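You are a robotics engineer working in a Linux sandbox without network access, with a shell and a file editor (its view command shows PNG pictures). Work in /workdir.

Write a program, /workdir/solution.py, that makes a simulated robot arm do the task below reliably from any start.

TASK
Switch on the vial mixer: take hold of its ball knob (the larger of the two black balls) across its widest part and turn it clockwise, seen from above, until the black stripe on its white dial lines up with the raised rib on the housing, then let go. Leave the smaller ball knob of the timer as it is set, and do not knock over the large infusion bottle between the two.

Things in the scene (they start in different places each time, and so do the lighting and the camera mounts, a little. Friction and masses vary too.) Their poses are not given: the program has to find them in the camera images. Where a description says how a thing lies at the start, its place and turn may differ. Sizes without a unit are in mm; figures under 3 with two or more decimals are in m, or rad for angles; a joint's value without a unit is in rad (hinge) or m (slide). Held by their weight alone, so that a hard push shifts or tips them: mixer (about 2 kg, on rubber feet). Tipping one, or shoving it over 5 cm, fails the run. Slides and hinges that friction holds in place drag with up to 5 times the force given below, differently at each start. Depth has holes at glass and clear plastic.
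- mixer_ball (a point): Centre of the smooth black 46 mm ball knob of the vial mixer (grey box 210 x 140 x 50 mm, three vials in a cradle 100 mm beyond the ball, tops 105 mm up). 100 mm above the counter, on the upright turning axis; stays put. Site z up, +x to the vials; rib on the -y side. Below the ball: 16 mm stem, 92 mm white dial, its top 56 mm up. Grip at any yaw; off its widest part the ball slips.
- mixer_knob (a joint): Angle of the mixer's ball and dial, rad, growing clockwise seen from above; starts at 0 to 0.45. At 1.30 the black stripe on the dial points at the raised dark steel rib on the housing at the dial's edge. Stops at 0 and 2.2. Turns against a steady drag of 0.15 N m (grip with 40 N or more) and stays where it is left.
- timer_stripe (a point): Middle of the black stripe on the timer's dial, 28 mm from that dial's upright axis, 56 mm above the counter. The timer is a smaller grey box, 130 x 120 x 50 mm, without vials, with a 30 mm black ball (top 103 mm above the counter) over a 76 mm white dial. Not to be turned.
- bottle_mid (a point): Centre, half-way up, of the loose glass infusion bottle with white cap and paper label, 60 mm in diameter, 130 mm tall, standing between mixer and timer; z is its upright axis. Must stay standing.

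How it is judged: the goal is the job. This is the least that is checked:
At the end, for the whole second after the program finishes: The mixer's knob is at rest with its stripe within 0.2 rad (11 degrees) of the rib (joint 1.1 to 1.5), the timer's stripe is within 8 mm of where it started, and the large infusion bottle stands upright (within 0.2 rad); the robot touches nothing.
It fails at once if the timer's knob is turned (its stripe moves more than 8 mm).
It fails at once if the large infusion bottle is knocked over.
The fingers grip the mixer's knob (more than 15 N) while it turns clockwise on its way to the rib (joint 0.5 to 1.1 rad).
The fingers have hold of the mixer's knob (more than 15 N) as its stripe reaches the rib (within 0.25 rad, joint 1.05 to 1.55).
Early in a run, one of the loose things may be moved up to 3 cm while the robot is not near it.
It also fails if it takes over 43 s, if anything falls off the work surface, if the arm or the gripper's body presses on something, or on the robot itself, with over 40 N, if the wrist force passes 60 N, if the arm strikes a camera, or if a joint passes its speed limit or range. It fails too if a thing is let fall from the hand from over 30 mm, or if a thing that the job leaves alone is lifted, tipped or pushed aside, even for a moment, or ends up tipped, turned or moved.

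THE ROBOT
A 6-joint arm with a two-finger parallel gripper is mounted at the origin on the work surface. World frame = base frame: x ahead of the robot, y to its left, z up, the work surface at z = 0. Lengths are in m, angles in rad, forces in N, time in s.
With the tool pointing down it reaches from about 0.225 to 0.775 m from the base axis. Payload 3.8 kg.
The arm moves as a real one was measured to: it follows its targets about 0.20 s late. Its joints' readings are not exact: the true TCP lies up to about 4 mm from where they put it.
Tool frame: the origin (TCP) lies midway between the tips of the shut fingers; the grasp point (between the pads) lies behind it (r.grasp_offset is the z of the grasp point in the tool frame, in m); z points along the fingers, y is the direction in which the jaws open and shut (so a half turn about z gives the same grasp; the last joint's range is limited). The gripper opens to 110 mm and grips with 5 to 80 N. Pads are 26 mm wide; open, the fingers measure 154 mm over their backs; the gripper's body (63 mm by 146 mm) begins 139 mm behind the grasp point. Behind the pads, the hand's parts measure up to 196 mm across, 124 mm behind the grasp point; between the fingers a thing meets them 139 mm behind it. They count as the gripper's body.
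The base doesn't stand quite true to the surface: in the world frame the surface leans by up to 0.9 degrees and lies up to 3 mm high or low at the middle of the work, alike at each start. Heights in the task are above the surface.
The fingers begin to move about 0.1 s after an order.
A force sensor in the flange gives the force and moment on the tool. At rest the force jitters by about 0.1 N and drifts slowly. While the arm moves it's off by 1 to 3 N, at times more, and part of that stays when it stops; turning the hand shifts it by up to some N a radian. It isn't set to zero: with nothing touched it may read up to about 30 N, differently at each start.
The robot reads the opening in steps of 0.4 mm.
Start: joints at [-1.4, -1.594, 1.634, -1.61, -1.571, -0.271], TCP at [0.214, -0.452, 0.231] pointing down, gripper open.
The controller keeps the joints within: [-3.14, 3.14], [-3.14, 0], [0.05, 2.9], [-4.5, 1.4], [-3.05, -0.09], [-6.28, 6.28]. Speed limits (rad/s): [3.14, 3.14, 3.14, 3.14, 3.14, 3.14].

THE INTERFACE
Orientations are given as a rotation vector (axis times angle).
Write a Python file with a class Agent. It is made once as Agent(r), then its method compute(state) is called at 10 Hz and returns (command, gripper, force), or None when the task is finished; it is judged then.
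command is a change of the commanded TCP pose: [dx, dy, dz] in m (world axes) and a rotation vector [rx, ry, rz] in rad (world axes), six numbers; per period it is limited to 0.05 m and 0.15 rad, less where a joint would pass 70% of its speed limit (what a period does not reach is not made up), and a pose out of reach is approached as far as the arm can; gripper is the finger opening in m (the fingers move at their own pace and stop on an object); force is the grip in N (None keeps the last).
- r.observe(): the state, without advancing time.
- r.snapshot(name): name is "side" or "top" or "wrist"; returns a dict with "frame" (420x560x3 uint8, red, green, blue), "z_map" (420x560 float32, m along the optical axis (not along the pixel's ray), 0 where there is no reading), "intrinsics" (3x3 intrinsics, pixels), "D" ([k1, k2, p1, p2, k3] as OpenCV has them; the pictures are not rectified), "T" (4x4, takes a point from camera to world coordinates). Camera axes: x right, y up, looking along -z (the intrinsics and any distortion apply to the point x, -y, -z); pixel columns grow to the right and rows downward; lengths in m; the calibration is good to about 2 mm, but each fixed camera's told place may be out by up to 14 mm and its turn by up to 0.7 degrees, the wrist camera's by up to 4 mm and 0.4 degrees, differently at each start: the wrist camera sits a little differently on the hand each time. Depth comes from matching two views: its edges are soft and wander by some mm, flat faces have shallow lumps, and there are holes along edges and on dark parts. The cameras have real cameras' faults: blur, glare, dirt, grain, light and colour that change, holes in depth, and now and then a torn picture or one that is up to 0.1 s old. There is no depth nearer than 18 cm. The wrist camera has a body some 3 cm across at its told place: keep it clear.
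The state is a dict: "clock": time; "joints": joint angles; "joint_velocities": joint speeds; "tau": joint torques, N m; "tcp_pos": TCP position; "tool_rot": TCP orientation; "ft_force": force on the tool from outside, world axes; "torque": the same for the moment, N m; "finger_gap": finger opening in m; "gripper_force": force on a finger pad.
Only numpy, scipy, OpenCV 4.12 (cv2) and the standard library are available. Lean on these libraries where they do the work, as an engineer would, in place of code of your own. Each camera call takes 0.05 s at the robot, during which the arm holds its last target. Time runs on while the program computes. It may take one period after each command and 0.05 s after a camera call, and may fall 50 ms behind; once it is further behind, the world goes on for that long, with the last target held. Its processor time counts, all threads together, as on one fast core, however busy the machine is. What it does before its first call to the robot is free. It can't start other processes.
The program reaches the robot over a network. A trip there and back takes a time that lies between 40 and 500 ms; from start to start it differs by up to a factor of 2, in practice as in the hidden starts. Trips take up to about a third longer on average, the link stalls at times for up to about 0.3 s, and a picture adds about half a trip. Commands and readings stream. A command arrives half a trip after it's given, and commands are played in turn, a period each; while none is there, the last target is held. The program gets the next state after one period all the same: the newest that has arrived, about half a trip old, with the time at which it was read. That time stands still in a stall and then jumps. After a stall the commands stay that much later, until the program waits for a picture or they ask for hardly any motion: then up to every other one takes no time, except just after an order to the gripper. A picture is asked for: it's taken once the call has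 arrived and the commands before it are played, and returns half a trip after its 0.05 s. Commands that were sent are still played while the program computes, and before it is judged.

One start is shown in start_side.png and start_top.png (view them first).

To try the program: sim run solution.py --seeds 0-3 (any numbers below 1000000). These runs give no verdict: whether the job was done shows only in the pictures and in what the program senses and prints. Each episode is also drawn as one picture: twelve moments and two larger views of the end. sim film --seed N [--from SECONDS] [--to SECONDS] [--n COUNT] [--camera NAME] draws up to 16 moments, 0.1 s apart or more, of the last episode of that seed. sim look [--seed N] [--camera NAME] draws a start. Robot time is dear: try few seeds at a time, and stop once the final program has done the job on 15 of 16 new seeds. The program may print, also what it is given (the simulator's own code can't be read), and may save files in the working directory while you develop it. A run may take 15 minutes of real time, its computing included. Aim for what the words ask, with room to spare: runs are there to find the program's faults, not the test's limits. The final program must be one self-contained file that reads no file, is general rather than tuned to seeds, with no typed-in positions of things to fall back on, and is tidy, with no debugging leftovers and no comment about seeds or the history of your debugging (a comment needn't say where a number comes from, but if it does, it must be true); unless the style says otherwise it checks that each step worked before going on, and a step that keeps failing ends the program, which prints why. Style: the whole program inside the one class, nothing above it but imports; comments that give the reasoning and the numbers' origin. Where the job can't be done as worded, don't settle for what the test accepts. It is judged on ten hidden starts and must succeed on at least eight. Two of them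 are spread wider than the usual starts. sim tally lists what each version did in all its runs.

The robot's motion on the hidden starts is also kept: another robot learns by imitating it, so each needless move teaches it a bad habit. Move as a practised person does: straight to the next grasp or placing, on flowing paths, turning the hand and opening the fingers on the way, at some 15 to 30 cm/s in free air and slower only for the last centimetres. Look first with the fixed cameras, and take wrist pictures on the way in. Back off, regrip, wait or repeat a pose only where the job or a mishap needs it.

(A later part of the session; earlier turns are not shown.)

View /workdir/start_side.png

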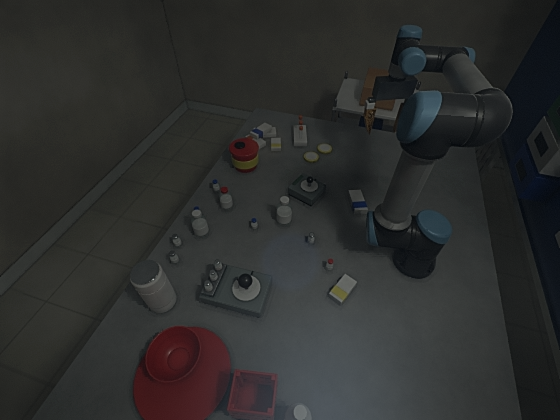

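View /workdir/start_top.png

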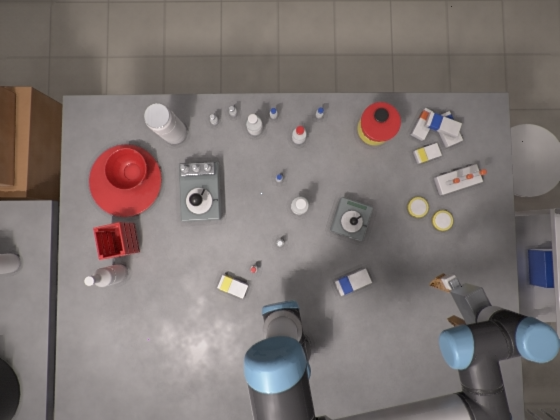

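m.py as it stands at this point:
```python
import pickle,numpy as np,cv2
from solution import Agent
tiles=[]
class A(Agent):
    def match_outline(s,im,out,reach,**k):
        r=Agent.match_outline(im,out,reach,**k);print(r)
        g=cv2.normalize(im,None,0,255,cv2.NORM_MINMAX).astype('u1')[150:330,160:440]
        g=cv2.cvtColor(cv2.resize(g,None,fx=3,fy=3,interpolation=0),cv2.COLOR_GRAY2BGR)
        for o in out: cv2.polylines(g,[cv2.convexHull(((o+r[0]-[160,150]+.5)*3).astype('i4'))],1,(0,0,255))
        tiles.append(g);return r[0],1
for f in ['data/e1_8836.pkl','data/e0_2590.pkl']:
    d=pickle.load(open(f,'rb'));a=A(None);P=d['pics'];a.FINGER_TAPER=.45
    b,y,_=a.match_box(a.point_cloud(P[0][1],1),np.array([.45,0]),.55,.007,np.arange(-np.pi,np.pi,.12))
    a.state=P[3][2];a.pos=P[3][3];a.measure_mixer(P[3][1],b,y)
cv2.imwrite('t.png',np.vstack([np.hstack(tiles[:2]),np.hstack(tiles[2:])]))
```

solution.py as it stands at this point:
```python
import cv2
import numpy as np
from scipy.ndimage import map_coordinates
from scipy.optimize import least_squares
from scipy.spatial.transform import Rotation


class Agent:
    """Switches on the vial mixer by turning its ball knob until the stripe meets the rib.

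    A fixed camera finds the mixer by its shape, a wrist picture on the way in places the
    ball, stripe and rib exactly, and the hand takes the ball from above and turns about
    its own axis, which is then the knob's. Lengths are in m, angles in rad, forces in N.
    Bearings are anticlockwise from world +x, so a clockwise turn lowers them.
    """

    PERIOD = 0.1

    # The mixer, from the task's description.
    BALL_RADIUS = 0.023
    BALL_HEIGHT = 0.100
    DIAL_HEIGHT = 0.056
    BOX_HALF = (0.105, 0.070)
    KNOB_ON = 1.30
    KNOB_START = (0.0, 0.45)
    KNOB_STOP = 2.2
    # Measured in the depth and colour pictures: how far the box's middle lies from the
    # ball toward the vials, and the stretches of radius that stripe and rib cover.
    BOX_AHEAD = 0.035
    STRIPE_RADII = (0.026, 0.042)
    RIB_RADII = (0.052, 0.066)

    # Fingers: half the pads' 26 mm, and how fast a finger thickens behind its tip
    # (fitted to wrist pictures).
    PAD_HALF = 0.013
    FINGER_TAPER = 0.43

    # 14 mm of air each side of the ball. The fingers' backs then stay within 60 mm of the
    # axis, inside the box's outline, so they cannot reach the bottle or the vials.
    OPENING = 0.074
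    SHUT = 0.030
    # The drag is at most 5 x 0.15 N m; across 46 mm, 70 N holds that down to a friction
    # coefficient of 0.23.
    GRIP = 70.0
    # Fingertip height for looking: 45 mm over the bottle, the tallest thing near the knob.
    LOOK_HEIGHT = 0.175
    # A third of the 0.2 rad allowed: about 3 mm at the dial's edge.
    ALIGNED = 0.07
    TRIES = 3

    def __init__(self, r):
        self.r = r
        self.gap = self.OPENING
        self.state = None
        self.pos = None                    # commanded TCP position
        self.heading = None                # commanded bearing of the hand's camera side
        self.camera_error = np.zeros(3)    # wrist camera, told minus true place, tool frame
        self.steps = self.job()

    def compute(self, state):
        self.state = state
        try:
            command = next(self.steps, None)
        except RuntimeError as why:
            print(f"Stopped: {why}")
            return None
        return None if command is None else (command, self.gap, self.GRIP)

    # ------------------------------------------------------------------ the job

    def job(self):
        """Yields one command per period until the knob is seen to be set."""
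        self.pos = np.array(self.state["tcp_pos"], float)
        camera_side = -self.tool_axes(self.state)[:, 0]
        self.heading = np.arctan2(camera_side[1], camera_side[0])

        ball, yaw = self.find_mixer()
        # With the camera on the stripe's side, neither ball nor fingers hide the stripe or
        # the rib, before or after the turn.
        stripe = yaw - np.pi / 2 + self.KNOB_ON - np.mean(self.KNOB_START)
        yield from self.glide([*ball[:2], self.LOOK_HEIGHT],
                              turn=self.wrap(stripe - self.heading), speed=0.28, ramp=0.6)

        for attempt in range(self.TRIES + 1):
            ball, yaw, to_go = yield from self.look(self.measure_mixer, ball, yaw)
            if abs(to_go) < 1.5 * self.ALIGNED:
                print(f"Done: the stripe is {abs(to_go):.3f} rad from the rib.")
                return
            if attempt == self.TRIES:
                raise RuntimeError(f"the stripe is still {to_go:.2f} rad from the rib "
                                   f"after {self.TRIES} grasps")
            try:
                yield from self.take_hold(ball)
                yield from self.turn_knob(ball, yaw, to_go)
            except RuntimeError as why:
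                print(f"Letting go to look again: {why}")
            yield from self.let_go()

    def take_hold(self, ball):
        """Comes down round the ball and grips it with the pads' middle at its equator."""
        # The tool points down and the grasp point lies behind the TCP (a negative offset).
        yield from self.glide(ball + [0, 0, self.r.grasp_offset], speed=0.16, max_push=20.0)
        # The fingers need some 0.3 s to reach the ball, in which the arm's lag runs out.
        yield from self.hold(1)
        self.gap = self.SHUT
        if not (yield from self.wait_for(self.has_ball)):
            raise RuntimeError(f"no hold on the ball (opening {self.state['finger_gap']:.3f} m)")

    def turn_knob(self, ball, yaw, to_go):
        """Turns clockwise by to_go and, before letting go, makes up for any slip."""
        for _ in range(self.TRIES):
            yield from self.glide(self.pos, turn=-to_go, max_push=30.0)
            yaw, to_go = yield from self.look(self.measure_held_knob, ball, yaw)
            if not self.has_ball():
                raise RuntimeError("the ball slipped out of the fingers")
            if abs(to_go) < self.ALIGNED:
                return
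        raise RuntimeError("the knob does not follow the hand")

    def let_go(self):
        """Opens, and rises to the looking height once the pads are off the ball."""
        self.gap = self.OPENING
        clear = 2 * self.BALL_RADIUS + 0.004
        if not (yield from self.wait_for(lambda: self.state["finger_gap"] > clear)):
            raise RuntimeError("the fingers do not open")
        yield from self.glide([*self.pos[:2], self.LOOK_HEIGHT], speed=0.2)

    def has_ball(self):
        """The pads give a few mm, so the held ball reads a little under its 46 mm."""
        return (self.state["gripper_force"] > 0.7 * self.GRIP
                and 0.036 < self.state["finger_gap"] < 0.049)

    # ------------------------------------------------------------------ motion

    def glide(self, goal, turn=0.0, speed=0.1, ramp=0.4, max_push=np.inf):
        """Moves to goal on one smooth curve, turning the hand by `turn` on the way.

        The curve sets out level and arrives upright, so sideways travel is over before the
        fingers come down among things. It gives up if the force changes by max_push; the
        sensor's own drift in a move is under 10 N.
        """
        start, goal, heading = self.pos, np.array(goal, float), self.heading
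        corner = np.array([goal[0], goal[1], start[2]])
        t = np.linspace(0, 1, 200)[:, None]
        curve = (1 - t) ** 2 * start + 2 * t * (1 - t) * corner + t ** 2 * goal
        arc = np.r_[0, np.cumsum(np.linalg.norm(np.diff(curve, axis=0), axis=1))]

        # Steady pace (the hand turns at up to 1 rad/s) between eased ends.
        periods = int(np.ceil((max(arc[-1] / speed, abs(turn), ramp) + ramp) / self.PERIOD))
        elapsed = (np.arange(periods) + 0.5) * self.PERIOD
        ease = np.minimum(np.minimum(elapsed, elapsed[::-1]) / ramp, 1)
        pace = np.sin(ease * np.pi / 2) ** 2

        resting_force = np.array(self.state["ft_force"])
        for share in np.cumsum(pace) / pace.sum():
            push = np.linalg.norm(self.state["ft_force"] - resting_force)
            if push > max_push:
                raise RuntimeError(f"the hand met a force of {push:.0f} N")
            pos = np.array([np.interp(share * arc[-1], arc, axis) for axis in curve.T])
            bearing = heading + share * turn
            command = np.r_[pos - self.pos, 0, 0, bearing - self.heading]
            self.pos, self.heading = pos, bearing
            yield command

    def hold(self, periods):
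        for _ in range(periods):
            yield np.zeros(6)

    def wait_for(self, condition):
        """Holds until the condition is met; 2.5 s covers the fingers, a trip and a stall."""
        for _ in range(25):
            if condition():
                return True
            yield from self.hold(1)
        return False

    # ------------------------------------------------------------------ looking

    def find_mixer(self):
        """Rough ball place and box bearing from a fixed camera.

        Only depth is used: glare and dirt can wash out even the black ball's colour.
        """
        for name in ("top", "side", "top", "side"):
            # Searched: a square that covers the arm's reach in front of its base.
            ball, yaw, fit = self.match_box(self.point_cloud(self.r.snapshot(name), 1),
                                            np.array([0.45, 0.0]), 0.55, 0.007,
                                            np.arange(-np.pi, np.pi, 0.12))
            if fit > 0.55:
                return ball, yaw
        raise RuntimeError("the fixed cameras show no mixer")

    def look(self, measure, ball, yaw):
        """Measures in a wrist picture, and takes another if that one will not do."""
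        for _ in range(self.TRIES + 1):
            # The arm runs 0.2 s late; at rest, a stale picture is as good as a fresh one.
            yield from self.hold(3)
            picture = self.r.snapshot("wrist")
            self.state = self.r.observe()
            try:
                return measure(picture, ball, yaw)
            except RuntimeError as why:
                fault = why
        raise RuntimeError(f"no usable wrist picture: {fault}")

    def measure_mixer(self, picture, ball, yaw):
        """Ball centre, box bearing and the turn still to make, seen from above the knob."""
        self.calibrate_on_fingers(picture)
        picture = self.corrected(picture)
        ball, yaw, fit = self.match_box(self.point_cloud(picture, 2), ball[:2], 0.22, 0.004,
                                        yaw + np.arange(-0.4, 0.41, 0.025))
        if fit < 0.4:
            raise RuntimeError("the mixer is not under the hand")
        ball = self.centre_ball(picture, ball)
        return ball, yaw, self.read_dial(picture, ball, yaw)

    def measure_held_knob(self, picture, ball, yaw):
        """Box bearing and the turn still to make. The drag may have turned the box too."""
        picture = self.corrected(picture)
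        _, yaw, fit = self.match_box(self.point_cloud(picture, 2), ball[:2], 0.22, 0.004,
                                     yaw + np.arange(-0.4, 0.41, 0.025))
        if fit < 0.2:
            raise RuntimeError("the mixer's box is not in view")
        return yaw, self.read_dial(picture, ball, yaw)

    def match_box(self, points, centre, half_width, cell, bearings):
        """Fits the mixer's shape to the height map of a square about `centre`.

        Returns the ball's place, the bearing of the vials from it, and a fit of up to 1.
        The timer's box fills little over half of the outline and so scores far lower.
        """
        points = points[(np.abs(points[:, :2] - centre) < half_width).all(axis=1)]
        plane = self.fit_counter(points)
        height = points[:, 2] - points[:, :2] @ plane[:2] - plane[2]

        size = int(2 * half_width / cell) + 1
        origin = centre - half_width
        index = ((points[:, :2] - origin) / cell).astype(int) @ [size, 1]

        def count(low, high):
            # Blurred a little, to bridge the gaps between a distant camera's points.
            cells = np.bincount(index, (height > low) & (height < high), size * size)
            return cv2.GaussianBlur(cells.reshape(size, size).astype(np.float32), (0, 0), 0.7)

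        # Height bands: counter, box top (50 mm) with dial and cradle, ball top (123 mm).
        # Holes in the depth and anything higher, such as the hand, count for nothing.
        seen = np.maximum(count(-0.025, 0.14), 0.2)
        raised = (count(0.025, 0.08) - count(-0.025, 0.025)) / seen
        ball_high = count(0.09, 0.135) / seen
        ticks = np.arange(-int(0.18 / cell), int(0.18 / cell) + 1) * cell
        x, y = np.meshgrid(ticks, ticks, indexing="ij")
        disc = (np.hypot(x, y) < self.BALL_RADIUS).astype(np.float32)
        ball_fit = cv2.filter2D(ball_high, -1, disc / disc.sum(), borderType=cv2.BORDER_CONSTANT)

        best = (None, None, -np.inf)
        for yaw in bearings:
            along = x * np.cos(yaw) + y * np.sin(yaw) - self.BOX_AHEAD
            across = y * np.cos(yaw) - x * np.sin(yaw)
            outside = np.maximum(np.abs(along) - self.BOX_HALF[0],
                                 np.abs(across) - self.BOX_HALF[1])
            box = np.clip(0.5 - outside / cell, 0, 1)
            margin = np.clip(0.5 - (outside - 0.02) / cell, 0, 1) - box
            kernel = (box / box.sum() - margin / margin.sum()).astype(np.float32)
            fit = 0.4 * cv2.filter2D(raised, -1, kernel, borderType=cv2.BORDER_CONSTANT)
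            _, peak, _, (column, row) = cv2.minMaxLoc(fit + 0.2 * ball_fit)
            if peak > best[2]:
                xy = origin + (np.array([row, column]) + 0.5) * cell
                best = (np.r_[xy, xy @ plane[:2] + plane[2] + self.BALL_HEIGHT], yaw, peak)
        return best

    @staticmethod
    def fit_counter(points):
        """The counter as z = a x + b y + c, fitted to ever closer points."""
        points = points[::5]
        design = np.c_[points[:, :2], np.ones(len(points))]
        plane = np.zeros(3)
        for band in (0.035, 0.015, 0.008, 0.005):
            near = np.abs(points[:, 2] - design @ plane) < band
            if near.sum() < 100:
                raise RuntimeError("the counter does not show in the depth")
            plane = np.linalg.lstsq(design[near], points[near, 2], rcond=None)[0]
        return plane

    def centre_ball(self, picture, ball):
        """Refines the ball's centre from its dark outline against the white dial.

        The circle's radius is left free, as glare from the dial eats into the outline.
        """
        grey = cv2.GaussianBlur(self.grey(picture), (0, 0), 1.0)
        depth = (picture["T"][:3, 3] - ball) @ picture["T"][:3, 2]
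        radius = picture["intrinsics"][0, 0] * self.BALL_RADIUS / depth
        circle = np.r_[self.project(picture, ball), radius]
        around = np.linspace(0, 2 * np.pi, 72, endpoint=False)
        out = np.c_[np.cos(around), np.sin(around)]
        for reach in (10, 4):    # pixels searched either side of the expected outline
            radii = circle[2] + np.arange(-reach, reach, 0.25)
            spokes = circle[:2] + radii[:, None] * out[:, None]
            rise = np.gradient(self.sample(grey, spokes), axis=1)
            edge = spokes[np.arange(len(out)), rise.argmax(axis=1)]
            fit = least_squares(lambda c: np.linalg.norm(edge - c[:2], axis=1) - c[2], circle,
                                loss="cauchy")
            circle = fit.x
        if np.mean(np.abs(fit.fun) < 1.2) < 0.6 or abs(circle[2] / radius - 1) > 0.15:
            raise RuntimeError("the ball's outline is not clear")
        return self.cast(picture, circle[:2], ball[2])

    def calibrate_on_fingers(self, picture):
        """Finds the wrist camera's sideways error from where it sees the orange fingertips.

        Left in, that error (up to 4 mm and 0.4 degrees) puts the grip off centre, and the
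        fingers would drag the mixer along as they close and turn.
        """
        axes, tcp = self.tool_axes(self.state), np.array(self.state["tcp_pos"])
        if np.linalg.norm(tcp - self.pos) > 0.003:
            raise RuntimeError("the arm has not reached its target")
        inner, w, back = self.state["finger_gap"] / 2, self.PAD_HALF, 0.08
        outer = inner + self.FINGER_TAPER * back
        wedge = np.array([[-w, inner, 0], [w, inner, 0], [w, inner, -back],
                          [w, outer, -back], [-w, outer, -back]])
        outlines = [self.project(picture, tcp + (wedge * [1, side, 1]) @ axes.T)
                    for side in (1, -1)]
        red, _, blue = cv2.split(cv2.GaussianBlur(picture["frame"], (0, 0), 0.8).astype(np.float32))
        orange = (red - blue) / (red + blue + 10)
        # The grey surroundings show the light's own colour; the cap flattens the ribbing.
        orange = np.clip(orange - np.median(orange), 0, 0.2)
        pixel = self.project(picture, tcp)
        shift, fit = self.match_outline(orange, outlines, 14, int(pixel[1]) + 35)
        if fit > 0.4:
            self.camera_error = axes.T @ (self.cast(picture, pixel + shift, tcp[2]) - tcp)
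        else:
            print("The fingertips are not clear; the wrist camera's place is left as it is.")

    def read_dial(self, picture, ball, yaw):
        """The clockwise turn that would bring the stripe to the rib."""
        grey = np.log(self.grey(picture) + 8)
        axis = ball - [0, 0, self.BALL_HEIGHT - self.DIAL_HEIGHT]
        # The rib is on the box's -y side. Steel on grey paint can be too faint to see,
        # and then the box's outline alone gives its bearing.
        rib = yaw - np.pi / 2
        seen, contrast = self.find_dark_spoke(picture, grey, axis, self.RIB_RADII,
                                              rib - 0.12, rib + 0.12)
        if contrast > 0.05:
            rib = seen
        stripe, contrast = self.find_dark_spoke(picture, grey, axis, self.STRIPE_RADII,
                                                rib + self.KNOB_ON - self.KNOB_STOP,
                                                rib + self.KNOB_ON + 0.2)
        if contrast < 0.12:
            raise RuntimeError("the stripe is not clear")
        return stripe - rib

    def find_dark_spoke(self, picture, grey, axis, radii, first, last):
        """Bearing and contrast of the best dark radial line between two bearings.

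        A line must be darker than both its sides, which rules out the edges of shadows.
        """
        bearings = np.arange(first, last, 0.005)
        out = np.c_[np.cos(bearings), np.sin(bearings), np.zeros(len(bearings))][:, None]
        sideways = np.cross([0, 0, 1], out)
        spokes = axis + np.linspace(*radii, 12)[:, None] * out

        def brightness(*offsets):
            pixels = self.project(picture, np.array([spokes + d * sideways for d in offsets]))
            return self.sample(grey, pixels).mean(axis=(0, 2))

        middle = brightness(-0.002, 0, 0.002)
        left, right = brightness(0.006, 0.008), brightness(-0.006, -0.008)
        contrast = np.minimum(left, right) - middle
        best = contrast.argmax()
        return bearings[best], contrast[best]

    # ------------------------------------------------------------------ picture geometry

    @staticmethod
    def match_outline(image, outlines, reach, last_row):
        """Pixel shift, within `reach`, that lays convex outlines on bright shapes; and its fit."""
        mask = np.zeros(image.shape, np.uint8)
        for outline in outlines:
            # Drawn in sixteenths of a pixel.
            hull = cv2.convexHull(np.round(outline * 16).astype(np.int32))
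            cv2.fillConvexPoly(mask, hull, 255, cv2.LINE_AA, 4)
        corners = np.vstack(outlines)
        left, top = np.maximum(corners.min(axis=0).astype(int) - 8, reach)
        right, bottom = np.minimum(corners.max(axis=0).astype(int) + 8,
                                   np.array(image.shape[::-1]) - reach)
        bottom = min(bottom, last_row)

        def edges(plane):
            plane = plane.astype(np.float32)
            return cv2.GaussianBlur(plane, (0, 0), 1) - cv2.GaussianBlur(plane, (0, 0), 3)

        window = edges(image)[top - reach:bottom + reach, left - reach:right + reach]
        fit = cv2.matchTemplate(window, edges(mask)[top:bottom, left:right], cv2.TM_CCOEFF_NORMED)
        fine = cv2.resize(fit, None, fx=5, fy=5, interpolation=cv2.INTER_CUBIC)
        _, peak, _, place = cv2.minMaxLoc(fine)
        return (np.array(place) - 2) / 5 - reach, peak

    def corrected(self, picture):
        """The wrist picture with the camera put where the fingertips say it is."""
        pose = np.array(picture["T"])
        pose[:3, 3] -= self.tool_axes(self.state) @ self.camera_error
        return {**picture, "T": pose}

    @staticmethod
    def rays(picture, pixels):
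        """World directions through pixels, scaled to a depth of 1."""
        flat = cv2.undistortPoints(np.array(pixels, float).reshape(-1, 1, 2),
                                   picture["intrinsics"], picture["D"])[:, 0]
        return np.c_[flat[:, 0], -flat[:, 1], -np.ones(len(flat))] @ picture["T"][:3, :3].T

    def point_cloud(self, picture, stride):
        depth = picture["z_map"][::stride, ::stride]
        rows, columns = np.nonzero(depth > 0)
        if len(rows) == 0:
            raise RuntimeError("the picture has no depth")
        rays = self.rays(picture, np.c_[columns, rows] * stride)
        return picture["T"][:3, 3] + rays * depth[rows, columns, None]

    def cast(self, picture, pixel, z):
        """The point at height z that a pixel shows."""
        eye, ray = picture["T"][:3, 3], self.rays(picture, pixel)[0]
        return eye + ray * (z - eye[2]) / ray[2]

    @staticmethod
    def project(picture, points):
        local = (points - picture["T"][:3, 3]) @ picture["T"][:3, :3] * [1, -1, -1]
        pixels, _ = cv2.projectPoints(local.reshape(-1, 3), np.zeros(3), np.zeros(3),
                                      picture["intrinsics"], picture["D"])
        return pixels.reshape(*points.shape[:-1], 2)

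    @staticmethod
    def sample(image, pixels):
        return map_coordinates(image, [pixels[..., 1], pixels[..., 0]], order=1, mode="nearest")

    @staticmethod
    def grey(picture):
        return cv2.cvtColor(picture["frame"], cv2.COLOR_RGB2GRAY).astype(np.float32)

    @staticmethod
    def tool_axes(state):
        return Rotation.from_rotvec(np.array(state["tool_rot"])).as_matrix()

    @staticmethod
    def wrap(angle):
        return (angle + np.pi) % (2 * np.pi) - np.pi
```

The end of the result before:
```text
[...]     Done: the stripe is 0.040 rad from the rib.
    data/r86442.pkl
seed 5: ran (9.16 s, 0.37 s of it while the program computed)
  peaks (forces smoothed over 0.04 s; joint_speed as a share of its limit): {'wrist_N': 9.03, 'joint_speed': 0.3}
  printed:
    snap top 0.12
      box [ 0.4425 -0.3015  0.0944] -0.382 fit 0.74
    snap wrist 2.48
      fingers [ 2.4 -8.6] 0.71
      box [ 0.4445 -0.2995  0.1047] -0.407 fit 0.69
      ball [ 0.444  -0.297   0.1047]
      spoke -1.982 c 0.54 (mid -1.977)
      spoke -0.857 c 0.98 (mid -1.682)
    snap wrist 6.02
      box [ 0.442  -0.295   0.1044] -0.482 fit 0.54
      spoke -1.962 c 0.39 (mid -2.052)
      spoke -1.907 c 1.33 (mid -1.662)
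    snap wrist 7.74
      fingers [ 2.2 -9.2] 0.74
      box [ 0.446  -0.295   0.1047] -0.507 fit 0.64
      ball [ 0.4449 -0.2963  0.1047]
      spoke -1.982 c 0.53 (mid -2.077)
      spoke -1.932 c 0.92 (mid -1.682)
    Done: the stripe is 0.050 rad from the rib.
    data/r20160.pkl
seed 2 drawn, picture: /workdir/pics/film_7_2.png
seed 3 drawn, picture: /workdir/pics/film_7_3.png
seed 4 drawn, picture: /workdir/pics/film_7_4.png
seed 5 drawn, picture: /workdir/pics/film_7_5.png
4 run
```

```bash
cd /workdir; cat > m.py <<'E'
import pickle,numpy as np,cv2
from solution import Agent
from scipy.spatial.transform import Rotation as Ro
np.set_printoptions(precision=2,suppress=True,linewidth=200)
rows=[];rows2=[]
for f,b,rib in [('r36524',[.5069,.2833,.1012],-1.76),('r13129',[.5423,-.2015,.106],-1.277),('r86442',[.5483,.1586,.0988],-1.82),('r20160',[.444,-.297,.1047],-1.98)]:
    d=pickle.load(open(f'data/{f}.pkl','rb'));a=Agent(None);t=[];t2=[]
    for n,p,st,pos in d['pics'][1:]:
        P=a.point_cloud(p,1)-b;y=rib+np.pi/2
        u=P[:,0]*np.cos(y)+P[:,1]*np.sin(y);v=P[:,1]*np.cos(y)-P[:,0]*np.sin(y);h=P[:,2]+.1
        im=np.zeros((400,560,3),'u1');col=cv2.applyColorMap(np.clip((h+.01)/.15*255,0,255).astype('u1')[:,None],cv2.COLORMAP_TURBO)[:,0]
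        o=np.argsort(h);o=o[h[o]<.14]
        for dx in(0,1):
          for dy in (0,1):
            c=(u[o]*2000+210).astype(int)+dx;r=(200-v[o]*2000).astype(int)+dy;k=(c>=0)&(c<560)&(r>=0)&(r<400);im[r[k],c[k]]=col[o][k]
        cv2.rectangle(im,(70,60),(490,340),(255,255,255));t.append(im);t2.append(p['frame'][...,::-1])
    rows.append(np.hstack(t));rows2.append(np.hstack(t2))
    print(f)
    L=d['log'];i0=[i for i,l in enumerate(L) if l[3]<.05][0];s0=L[i0][0]
    for st,pos,hd,gap in L[i0-3:]:
        R=Ro.from_rotvec(st['tool_rot']).as_matrix()
        if f in('r20160',): print('%.2f'%st['clock'],(st['tcp_pos']-pos)*1000,'%.3f %.3f'%(hd,np.arctan2(-R[1,0],-R[0,0])),(st['ft_force']-s0['ft_force']).round(1),(st['torque']-s0['torque']).round(2),gap,'%.4f %.1f'%(st['finger_gap'],st['gripper_force']))
cv2.imwrite('t.png',np.vstack(rows));cv2.imwrite('t2.png',np.vstack(rows2))
E
python3 m.py
```

View /workdir/t.png

View /workdir/t2.png

```text
r36524
r13129
r86442
r20160
3.36 [ 0.13 -0.64 35.77] -0.877 -0.877 [0.9 0.6 1.8] [-0.03 -0.    0.  ] 0.074 0.0740 0.0
3.45 [ 0.13 -0.38 23.69] -0.877 -0.877 [-1.1 -1.2  1.2] [-0.01  0.   -0.01] 0.074 0.0740 0.0
3.55 [ 0.03 -0.14 12.66] -0.877 -0.877 [ 0.7 -1.4  0.8] [-0.03  0.    0.01] 0.074 0.0740 0.0
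3.66 [-0.05  0.01  5.18] -0.877 -0.877 [0. 0. 0.] [0. 0. 0.] 0.03 0.0740 0.0
3.68 [-0.05  0.02  4.11] -0.877 -0.877 [0.7 0.1 0.8] [-0.02  0.02  0.  ] 0.03 0.0740 0.0
3.85 [-0.03  0.03  0.8 ] -0.877 -0.877 [ 0.1 -1.1  0.9] [-0.04  0.03 -0.  ] 0.03 0.0710 0.0
3.95 [0.09 0.09 0.3 ] -0.881 -0.877 [2.7 2.2 3.2] [ 0.7  -0.76 -0.03] 0.03 0.0414 71.5
4.05 [0.17 0.13 0.26] -0.910 -0.877 [0.3 1.7 4.9] [ 0.65 -0.01 -0.04] 0.03 0.0411 70.0
4.16 [0.19 0.12 0.25] -0.975 -0.878 [-0.   1.7  5.2] [0.7  0.06 0.04] 0.03 0.0411 70.0
4.25 [0.19 0.13 0.25] -1.065 -0.883 [0.1 2.3 5.8] [0.7  0.07 0.25] 0.03 0.0411 70.0
4.35 [0.21 0.14 0.24] -1.159 -0.905 [1.  2.5 6.2] [ 0.77 -0.02  0.27] 0.03 0.0411 70.0
4.45 [0.27 0.18 0.25] -1.252 -0.952 [1.7 3.8 6.2] [ 0.85 -0.19  0.31] 0.03 0.0411 70.0
4.56 [0.34 0.23 0.25] -1.346 -1.029 [2.1 3.2 5.1] [ 0.94 -0.47  0.4 ] 0.03 0.0411 70.0
4.65 [0.44 0.28 0.25] -1.440 -1.107 [4.2 4.1 4.2] [ 1.06 -0.81  0.43] 0.03 0.0411 70.0
4.75 [0.55 0.33 0.25] -1.534 -1.197 [4.5 5.  4.7] [ 1.09 -1.17  0.5 ] 0.03 0.0411 70.0
4.85 [0.67 0.38 0.26] -1.627 -1.289 [4.7 4.8 3.3] [ 1.11 -1.6   0.57] 0.03 0.0411 70.0
4.95 [0.79 0.41 0.26] -1.721 -1.382 [6.8 4.7 2.8] [ 1.08 -2.    0.63] 0.03 0.0411 70.0
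5.04 [0.91 0.43 0.28] -1.815 -1.468 [10.   4.9  1.7] [ 1.03 -2.44  0.66] 0.03 0.0411 70.0
5.15 [1.05 0.44 0.28] -1.905 -1.569 [11.9  4.3  2.7] [ 0.9  -2.92  0.72] 0.03 0.0411 70.0
5.25 [1.11 0.42 0.29] -1.970 -1.663 [10.8  3.2  2. ] [ 0.7  -2.95  0.75] 0.03 0.0411 70.0
5.35 [1.09 0.34 0.3 ] -1.999 -1.756 [11.6  3.3  0.3] [ 0.52 -3.1   0.78] 0.03 0.0411 70.0
5.46 [1.09 0.27 0.31] -2.002 -1.852 [11.9  2.5 -0.5] [ 0.31 -3.16  0.8 ] 0.03 0.0411 70.0
5.55 [1.08 0.23 0.31] -2.002 -1.917 [12.7  1.1 -0.5] [ 0.17 -3.2   0.77] 0.03 0.0411 70.0
5.65 [1.07 0.19 0.31] -2.002 -1.963 [11.1  0.9 -0.4] [ 0.04 -3.18  0.8 ] 0.03 0.0411 70.0
5.75 [1.07 0.17 0.31] -2.002 -1.986 [12.3  1.3  0.3] [ 0.01 -3.22  0.79] 0.03 0.0411 70.0
5.85 [1.07 0.16 0.31] -2.002 -1.996 [12.2  0.3  0.8] [-0.02 -3.2   0.79] 0.074 0.0411 70.0
6.17 [1.07 0.16 0.31] -2.002 -2.001 [12.   0.7  0.1] [-0.01 -3.23  0.79] 0.074 0.0411 70.0
6.28 [0.88 0.17 0.28] -2.002 -2.002 [4.2 0.5 1.4] [-0.06 -0.48  0.56] 0.074 0.0462 0.2
6.38 [ 0.02  0.03 -0.68] -2.002 -2.002 [ 4.4 -0.5  1.2] [-0.13 -0.34  0.56] 0.074 0.0703 0.0
6.47 [ 0.01  0.   -6.18] -2.002 -2.002 [ 4.2 -0.   1.2] [-0.12 -0.36  0.54] 0.074 0.0733 0.0
6.57 [ -0.     0.01 -18.47] -2.002 -2.002 [ 4.4 -0.   1.2] [-0.12 -0.34  0.54] 0.074 0.0740 0.0
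6.67 [ -0.06   0.07 -34.83] -2.002 -2.002 [ 4.8 -0.6  1. ] [-0.15 -0.35  0.56] 0.074 0.0740 0.0
6.77 [ -0.1    0.11 -49.5 ] -2.002 -2.002 [ 3.3 -0.8 -0.3] [-0.13 -0.36  0.53] 0.074 0.0740 0.0
6.88 [ -0.06   0.06 -57.69] -2.002 -2.002 [ 4.7  1.1 -0.9] [-0.11 -0.37  0.54] 0.074 0.0740 0.0
6.98 [  0.1   -0.11 -55.56] -2.002 -2.002 [ 4.1 -0.4 -0.6] [-0.13 -0.35  0.55] 0.074 0.0740 0.0
7.07 [  0.23  -0.25 -47.79] -2.002 -2.002 [ 3.7 -0.7  0.6] [-0.13 -0.37  0.54] 0.074 0.0740 0.0
7.18 [  0.34  -0.37 -29.44] -2.002 -2.002 [2.5 0.5 1.4] [-0.13 -0.34  0.53] 0.074 0.0740 0.0
7.28 [  0.35  -0.38 -16.78] -2.002 -2.002 [ 4.3 -1.5  2.7] [-0.14 -0.34  0.54] 0.074 0.0740 0.0
7.38 [ 0.27 -0.3  -7.52] -2.002 -2.002 [ 5.  -0.5  1.5] [-0.13 -0.38  0.54] 0.074 0.0740 0.0
7.47 [ 0.16 -0.17 -2.95] -2.002 -2.002 [ 4.6 -0.4  1. ] [-0.09 -0.36  0.53] 0.074 0.0740 0.0
7.58 [ 0.08 -0.07 -1.09] -2.002 -2.002 [ 4.3 -0.   0.3] [-0.1  -0.36  0.52] 0.074 0.0740 0.0
```

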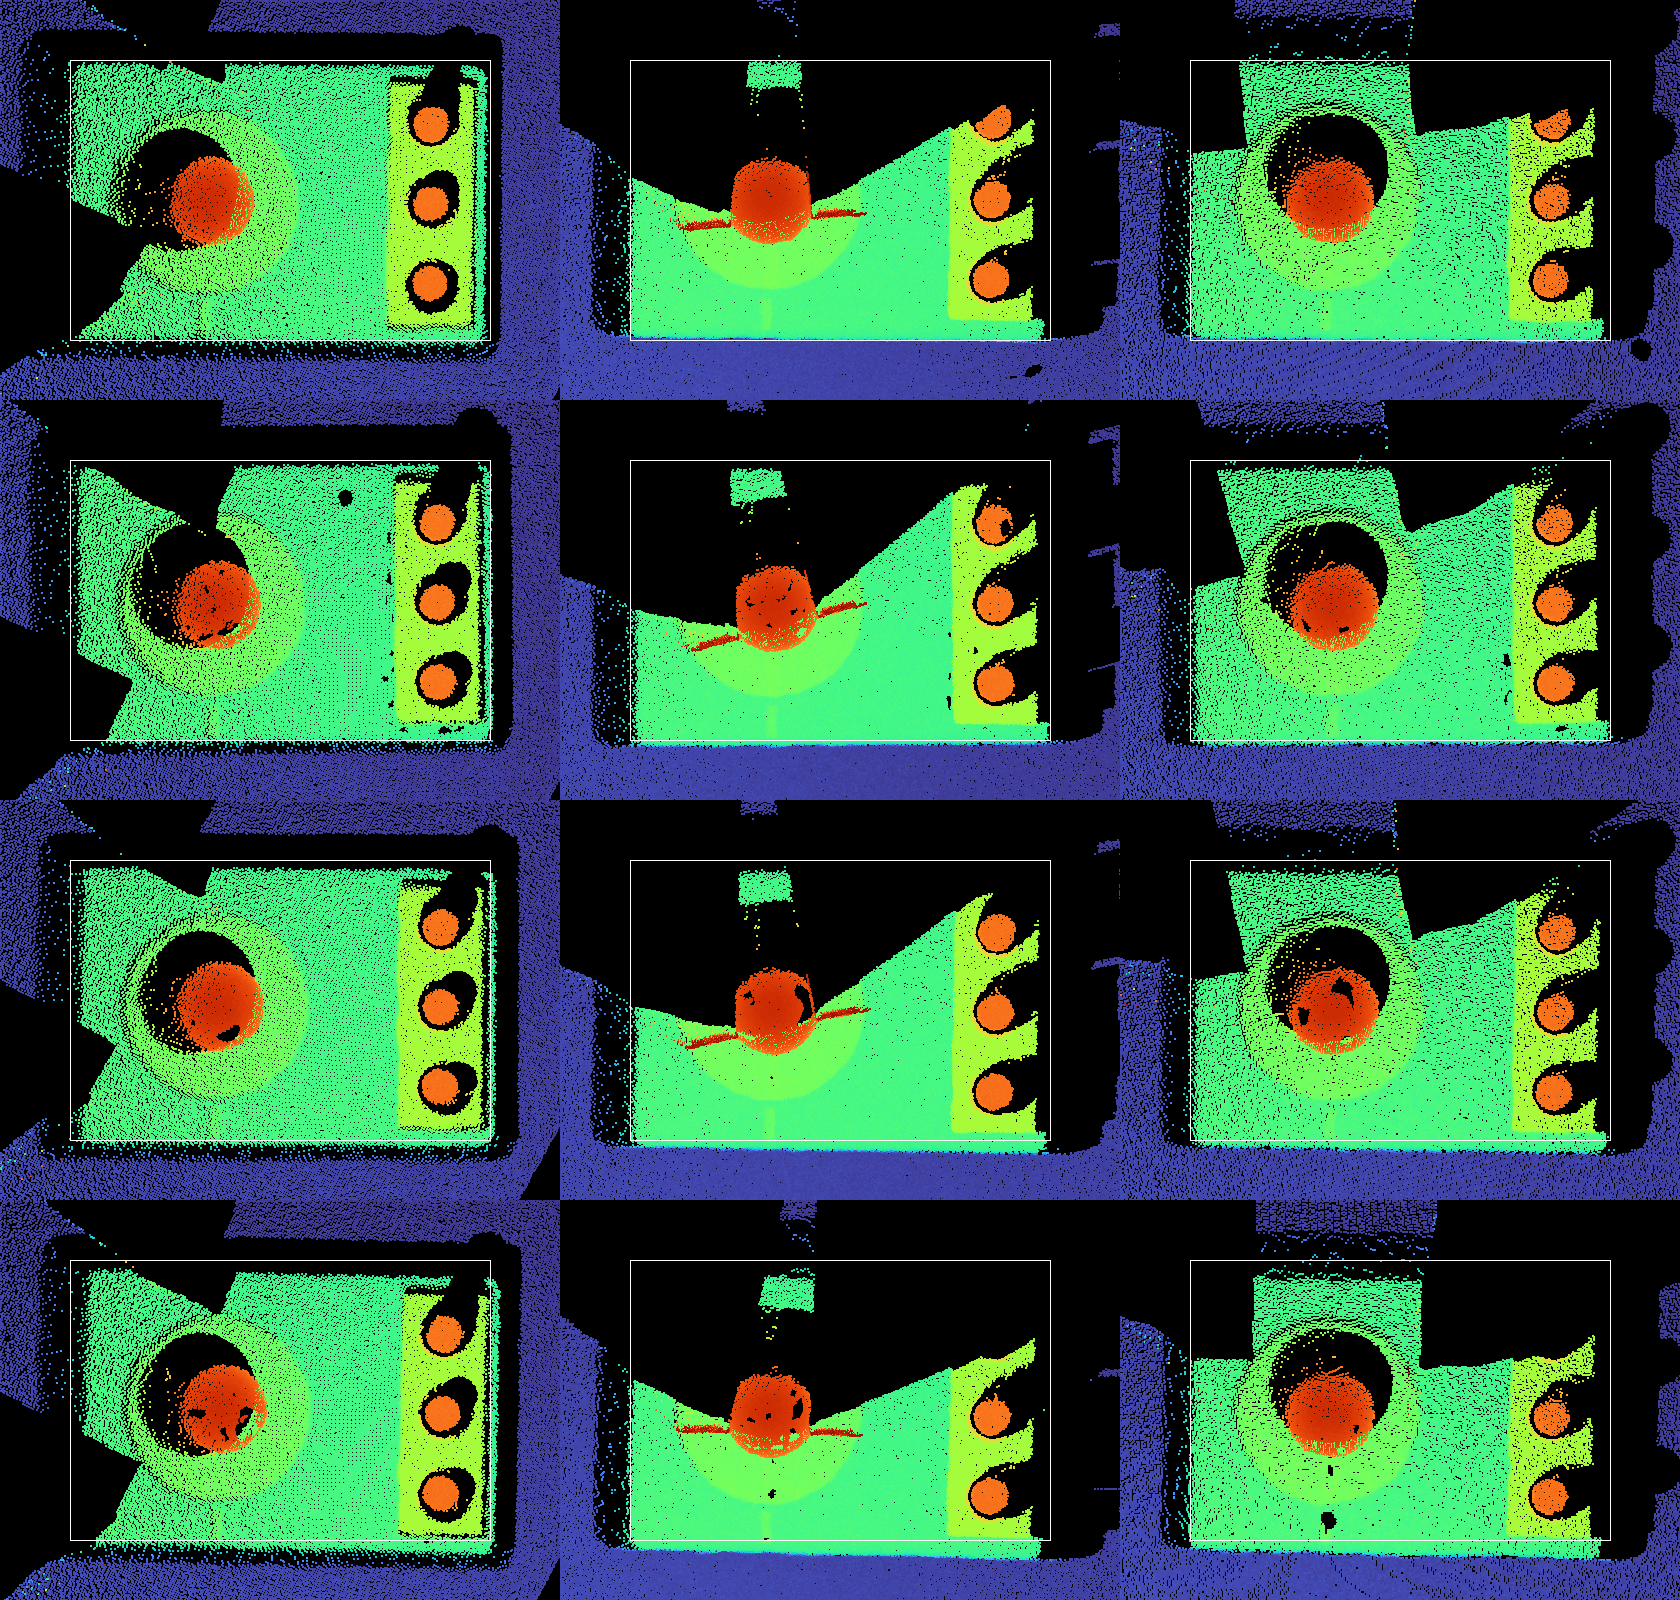

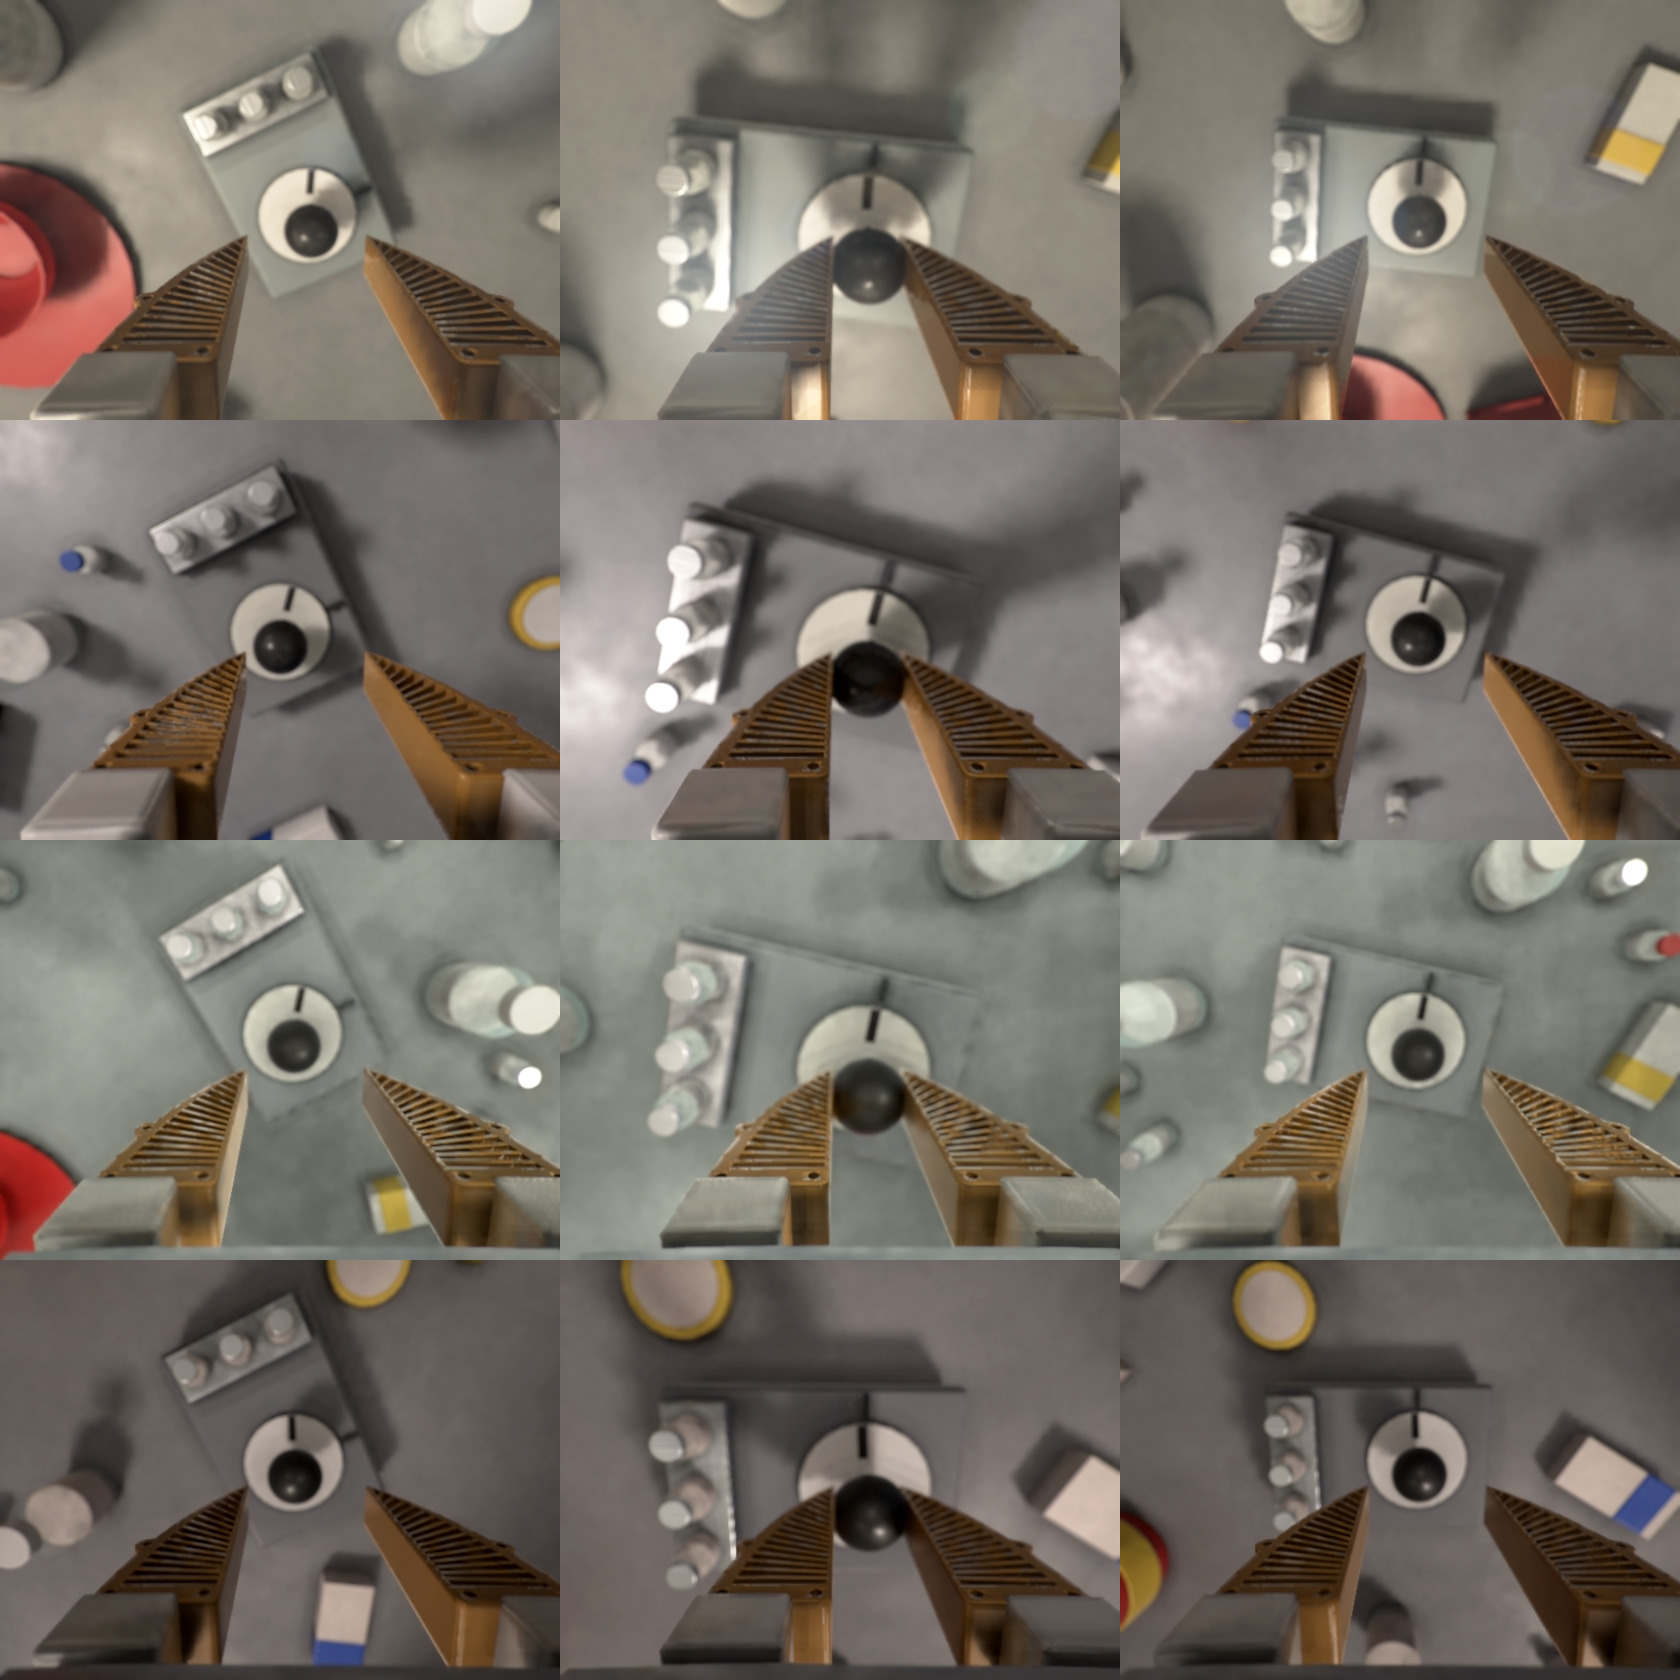

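```bash
cd /workdir; sed -i 's/(outside - 0.02) \/ cell/(outside - self.MM * cell) \/ cell/; s/^    TRIES = 3/    TRIES = 3\n    MM = 2.5/' solution.py; cat > m.py <<'E'
import pickle,numpy as np,cv2,glob
from solution import Agent
from scipy.spatial.transform import Rotation as Ro
np.set_printoptions(precision=3,suppress=True,linewidth=200)
for f in ['e1_8836','e0_2590','r36524','r13129','r86442','r20160']:
    d=pickle.load(open(f'data/{f}.pkl','rb'));a=Agent(None);P=d['pics']
    b,y,fit=a.match_box(a.point_cloud(P[0][1],1),np.array([.45,0]),.55,.007,np.arange(-np.pi,np.pi,.12));print(f,fit)
    W=[P[3],P[6],P[7]] if f[0]=='e' else P[1:]
    for i,w in enumerate(W):
        p=w[1];a.state=w[2];a.pos=w[3];a.MM=2.5
        if i!=1: b,y,_=a.measure_mixer(p,b,y)
        p=a.corrected(p);g=np.log(a.grey(p)+8);C=a.point_cloud(p,2)
        ribs=[a.find_dark_spoke(p,g,b-[0,0,.1-z],a.RIB_RADII,y-1.57-.25,y-1.57+.25)[0] for z in(.056,.053,.05)]
        o=[]
        for a.MM,c in[(2.5,.004),(1.5,.004),(2.5,.003),(2,.003),(1.5,.003)]:
            r=a.match_box(C,b[:2],.2,c,y+np.arange(-.3,.3,.0125));o+=[(r[1]-np.pi/2-ribs[1],r[2])]
        Q=a.point_cloud(p,1)-b;u=Q[:,:2]@[np.cos(ribs[1]),np.sin(ribs[1])];v=Q[:,:2]@[-np.sin(ribs[1]),np.cos(ribs[1])]
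        k=(u>.052)&(u<.064)
        print(np.array(ribs),np.array(o).T.ravel(),'ribz %.4f deck %.4f'%(np.median(Q[k&(abs(v)<.0015),2])+.1,np.median(Q[k&(abs(v)<.02)&(abs(v)>.008),2])+.1))
        if i==0:
            R=a.tool_axes(a.state);F=(a.point_cloud(w[1],1)-a.state['tcp_pos'])@R;g2=a.state['finger_gap']/2
            k=(F[:,2]<-.008)&(F[:,2]>-.04)&(abs(F[:,1])>g2+.004)&(abs(F[:,1])<g2+.02)&(abs(F[:,0])<.03)
            ce=a.camera_error*1000; fx=np.percentile(F[k,0],[10,25,50])*1000+13
    L=d['log'];sh=[i for i,l in enumerate(L) if l[0]['gripper_force']>50]
    s0,s1=L[sh[3]][0],L[sh[-2]][0];R=a.tool_axes(s0);R1=a.tool_axes(s1)
    d0=s0['tcp_pos']-L[sh[3]][1];d1=s1['tcp_pos']-L[sh[-2]][1]
    print('  camerr',ce,'face x',fx,'deflect close',R.T@d0*1000,'resid e (tool)',np.linalg.solve((R-R1)[:2,:2],(d1-d0)[:2])*1000)
E
python3 m.py
```

```text
e1_8836 0.7388701438903809
[-1.982 -1.997 -2.007] [-0.001 -0.026 -0.013 -0.013 -0.013  0.539  0.498  0.529  0.515  0.502] ribz 0.0542 deck 0.0514
[-2.012 -2.017 -2.022] [-0.068 -0.056 -0.068 -0.068 -0.081  0.499  0.465  0.483  0.471  0.457] ribz 0.0543 deck 0.0511
[-2.012 -2.017 -2.017] [-0.056 -0.081 -0.043 -0.043 -0.056  0.557  0.516  0.551  0.534  0.513] ribz 0.0549 deck 0.0509
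  camerr [ 1.219 -2.189 -0.   ] face x [1.456 1.764 2.338] deflect close [ 0.042  0.228 -0.045] resid e (tool) [-0.225  0.003]
e0_2590 0.7044612765312195
[-0.842 -0.852 -0.867] [ 0.017  0.004  0.004 -0.008 -0.008  0.538  0.497  0.527  0.506  0.497] ribz 0.0543 deck 0.0502
[-0.832 -0.837 -0.842] [-0.048 -0.048 -0.036 -0.036 -0.048  0.501  0.47   0.485  0.475  0.464] ribz 0.0540 deck 0.0503
[-0.857 -0.862 -0.867] [-0.036 -0.023 -0.023 -0.023 -0.011  0.565  0.523  0.556  0.539  0.519] ribz 0.0542 deck 0.0503
  camerr [0.135 2.292 0.   ] face x [0.694 0.976 1.664] deflect close [ 0.106 -0.393 -0.033] resid e (tool) [-0.835 -0.037]
r36524 0.7302131056785583
[-1.747 -1.767 -1.782] [-0.021 -0.008 -0.008 -0.008 -0.008  0.541  0.498  0.538  0.516  0.505] ribz 0.0549 deck 0.0510
[-1.767 -1.772 -1.777] [-0.041 -0.041 -0.028 -0.053 -0.066  0.491  0.456  0.475  0.46   0.447] ribz 0.0544 deck 0.0508
[-1.802 -1.807 -1.812] [-0.031 -0.006  0.007  0.007 -0.006  0.558  0.521  0.553  0.537  0.516] ribz 0.0538 deck 0.0508
  camerr [ 1.899 -1.308  0.   ] face x [1.955 2.26  2.895] deflect close [ 0.003  0.292 -0.264] resid e (tool) [-0.36  -0.036]
r13129 0.7124933004379272
[-1.277 -1.287 -1.297] [0.029 0.004 0.017 0.017 0.029 0.56  0.524 0.557 0.535 0.514] ribz 0.0542 deck 0.1840
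[-1.277 -1.282 -1.292] [-0.026 -0.038 -0.026 -0.026 -0.013  0.51   0.47   0.495  0.483  0.469] ribz 0.0540 deck 0.0503
[-1.287 -1.292 -1.297] [-0.016 -0.028 -0.016 -0.016 -0.016  0.569  0.52   0.558  0.543  0.524] ribz 0.0540 deck 0.0505
  camerr [-2.027 -0.48  -0.   ] face x [-0.852 -0.514  0.125] deflect close [-0.028 -0.277 -0.252] resid e (tool) [-0.866 -0.006]
r86442 0.7382396459579468
[-1.817 -1.827 -1.837] [-0.006  0.257 -0.006  0.007 -0.006  0.543  0.507  0.536  0.51   0.499] ribz 0.0544 deck 0.0508
[-1.822 -1.827 -1.837] [-0.056 -0.056 -0.043 -0.043 -0.043  0.501  0.468  0.489  0.477  0.466] ribz 0.0546 deck 0.0507
[-1.847 -1.852 -1.857] [-0.056 -0.018 -0.018 -0.018 -0.018  0.572  0.526  0.568  0.551  0.53 ] ribz 0.0543 deck 0.0509
  camerr [-3.775 -0.827 -0.   ] face x [-1.739 -1.472 -0.895] deflect close [-0.018 -0.026 -0.246] resid e (tool) [-0.829  0.151]
r20160 0.7138213515281677
[-1.982 -1.992 -2.002] [ 0.002 -0.023 -0.011 -0.011 -0.023  0.558  0.513  0.543  0.524  0.511] ribz 0.0547 deck 0.1952
[-1.962 -1.962 -1.967] [-0.041 -0.066 -0.066 -0.066 -0.066  0.502  0.477  0.493  0.482  0.47 ] ribz 0.0536 deck 0.0507
[-1.987 -1.987 -1.992] [-0.066 -0.041 -0.041 -0.041 -0.041  0.569  0.523  0.559  0.542  0.524] ribz 0.0548 deck 0.0511
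  camerr [-5.786 -1.427 -0.   ] face x [-3.987 -3.591 -3.037] deflect close [-0.025  0.229 -0.247] resid e (tool) [-0.826 -0.078]
```

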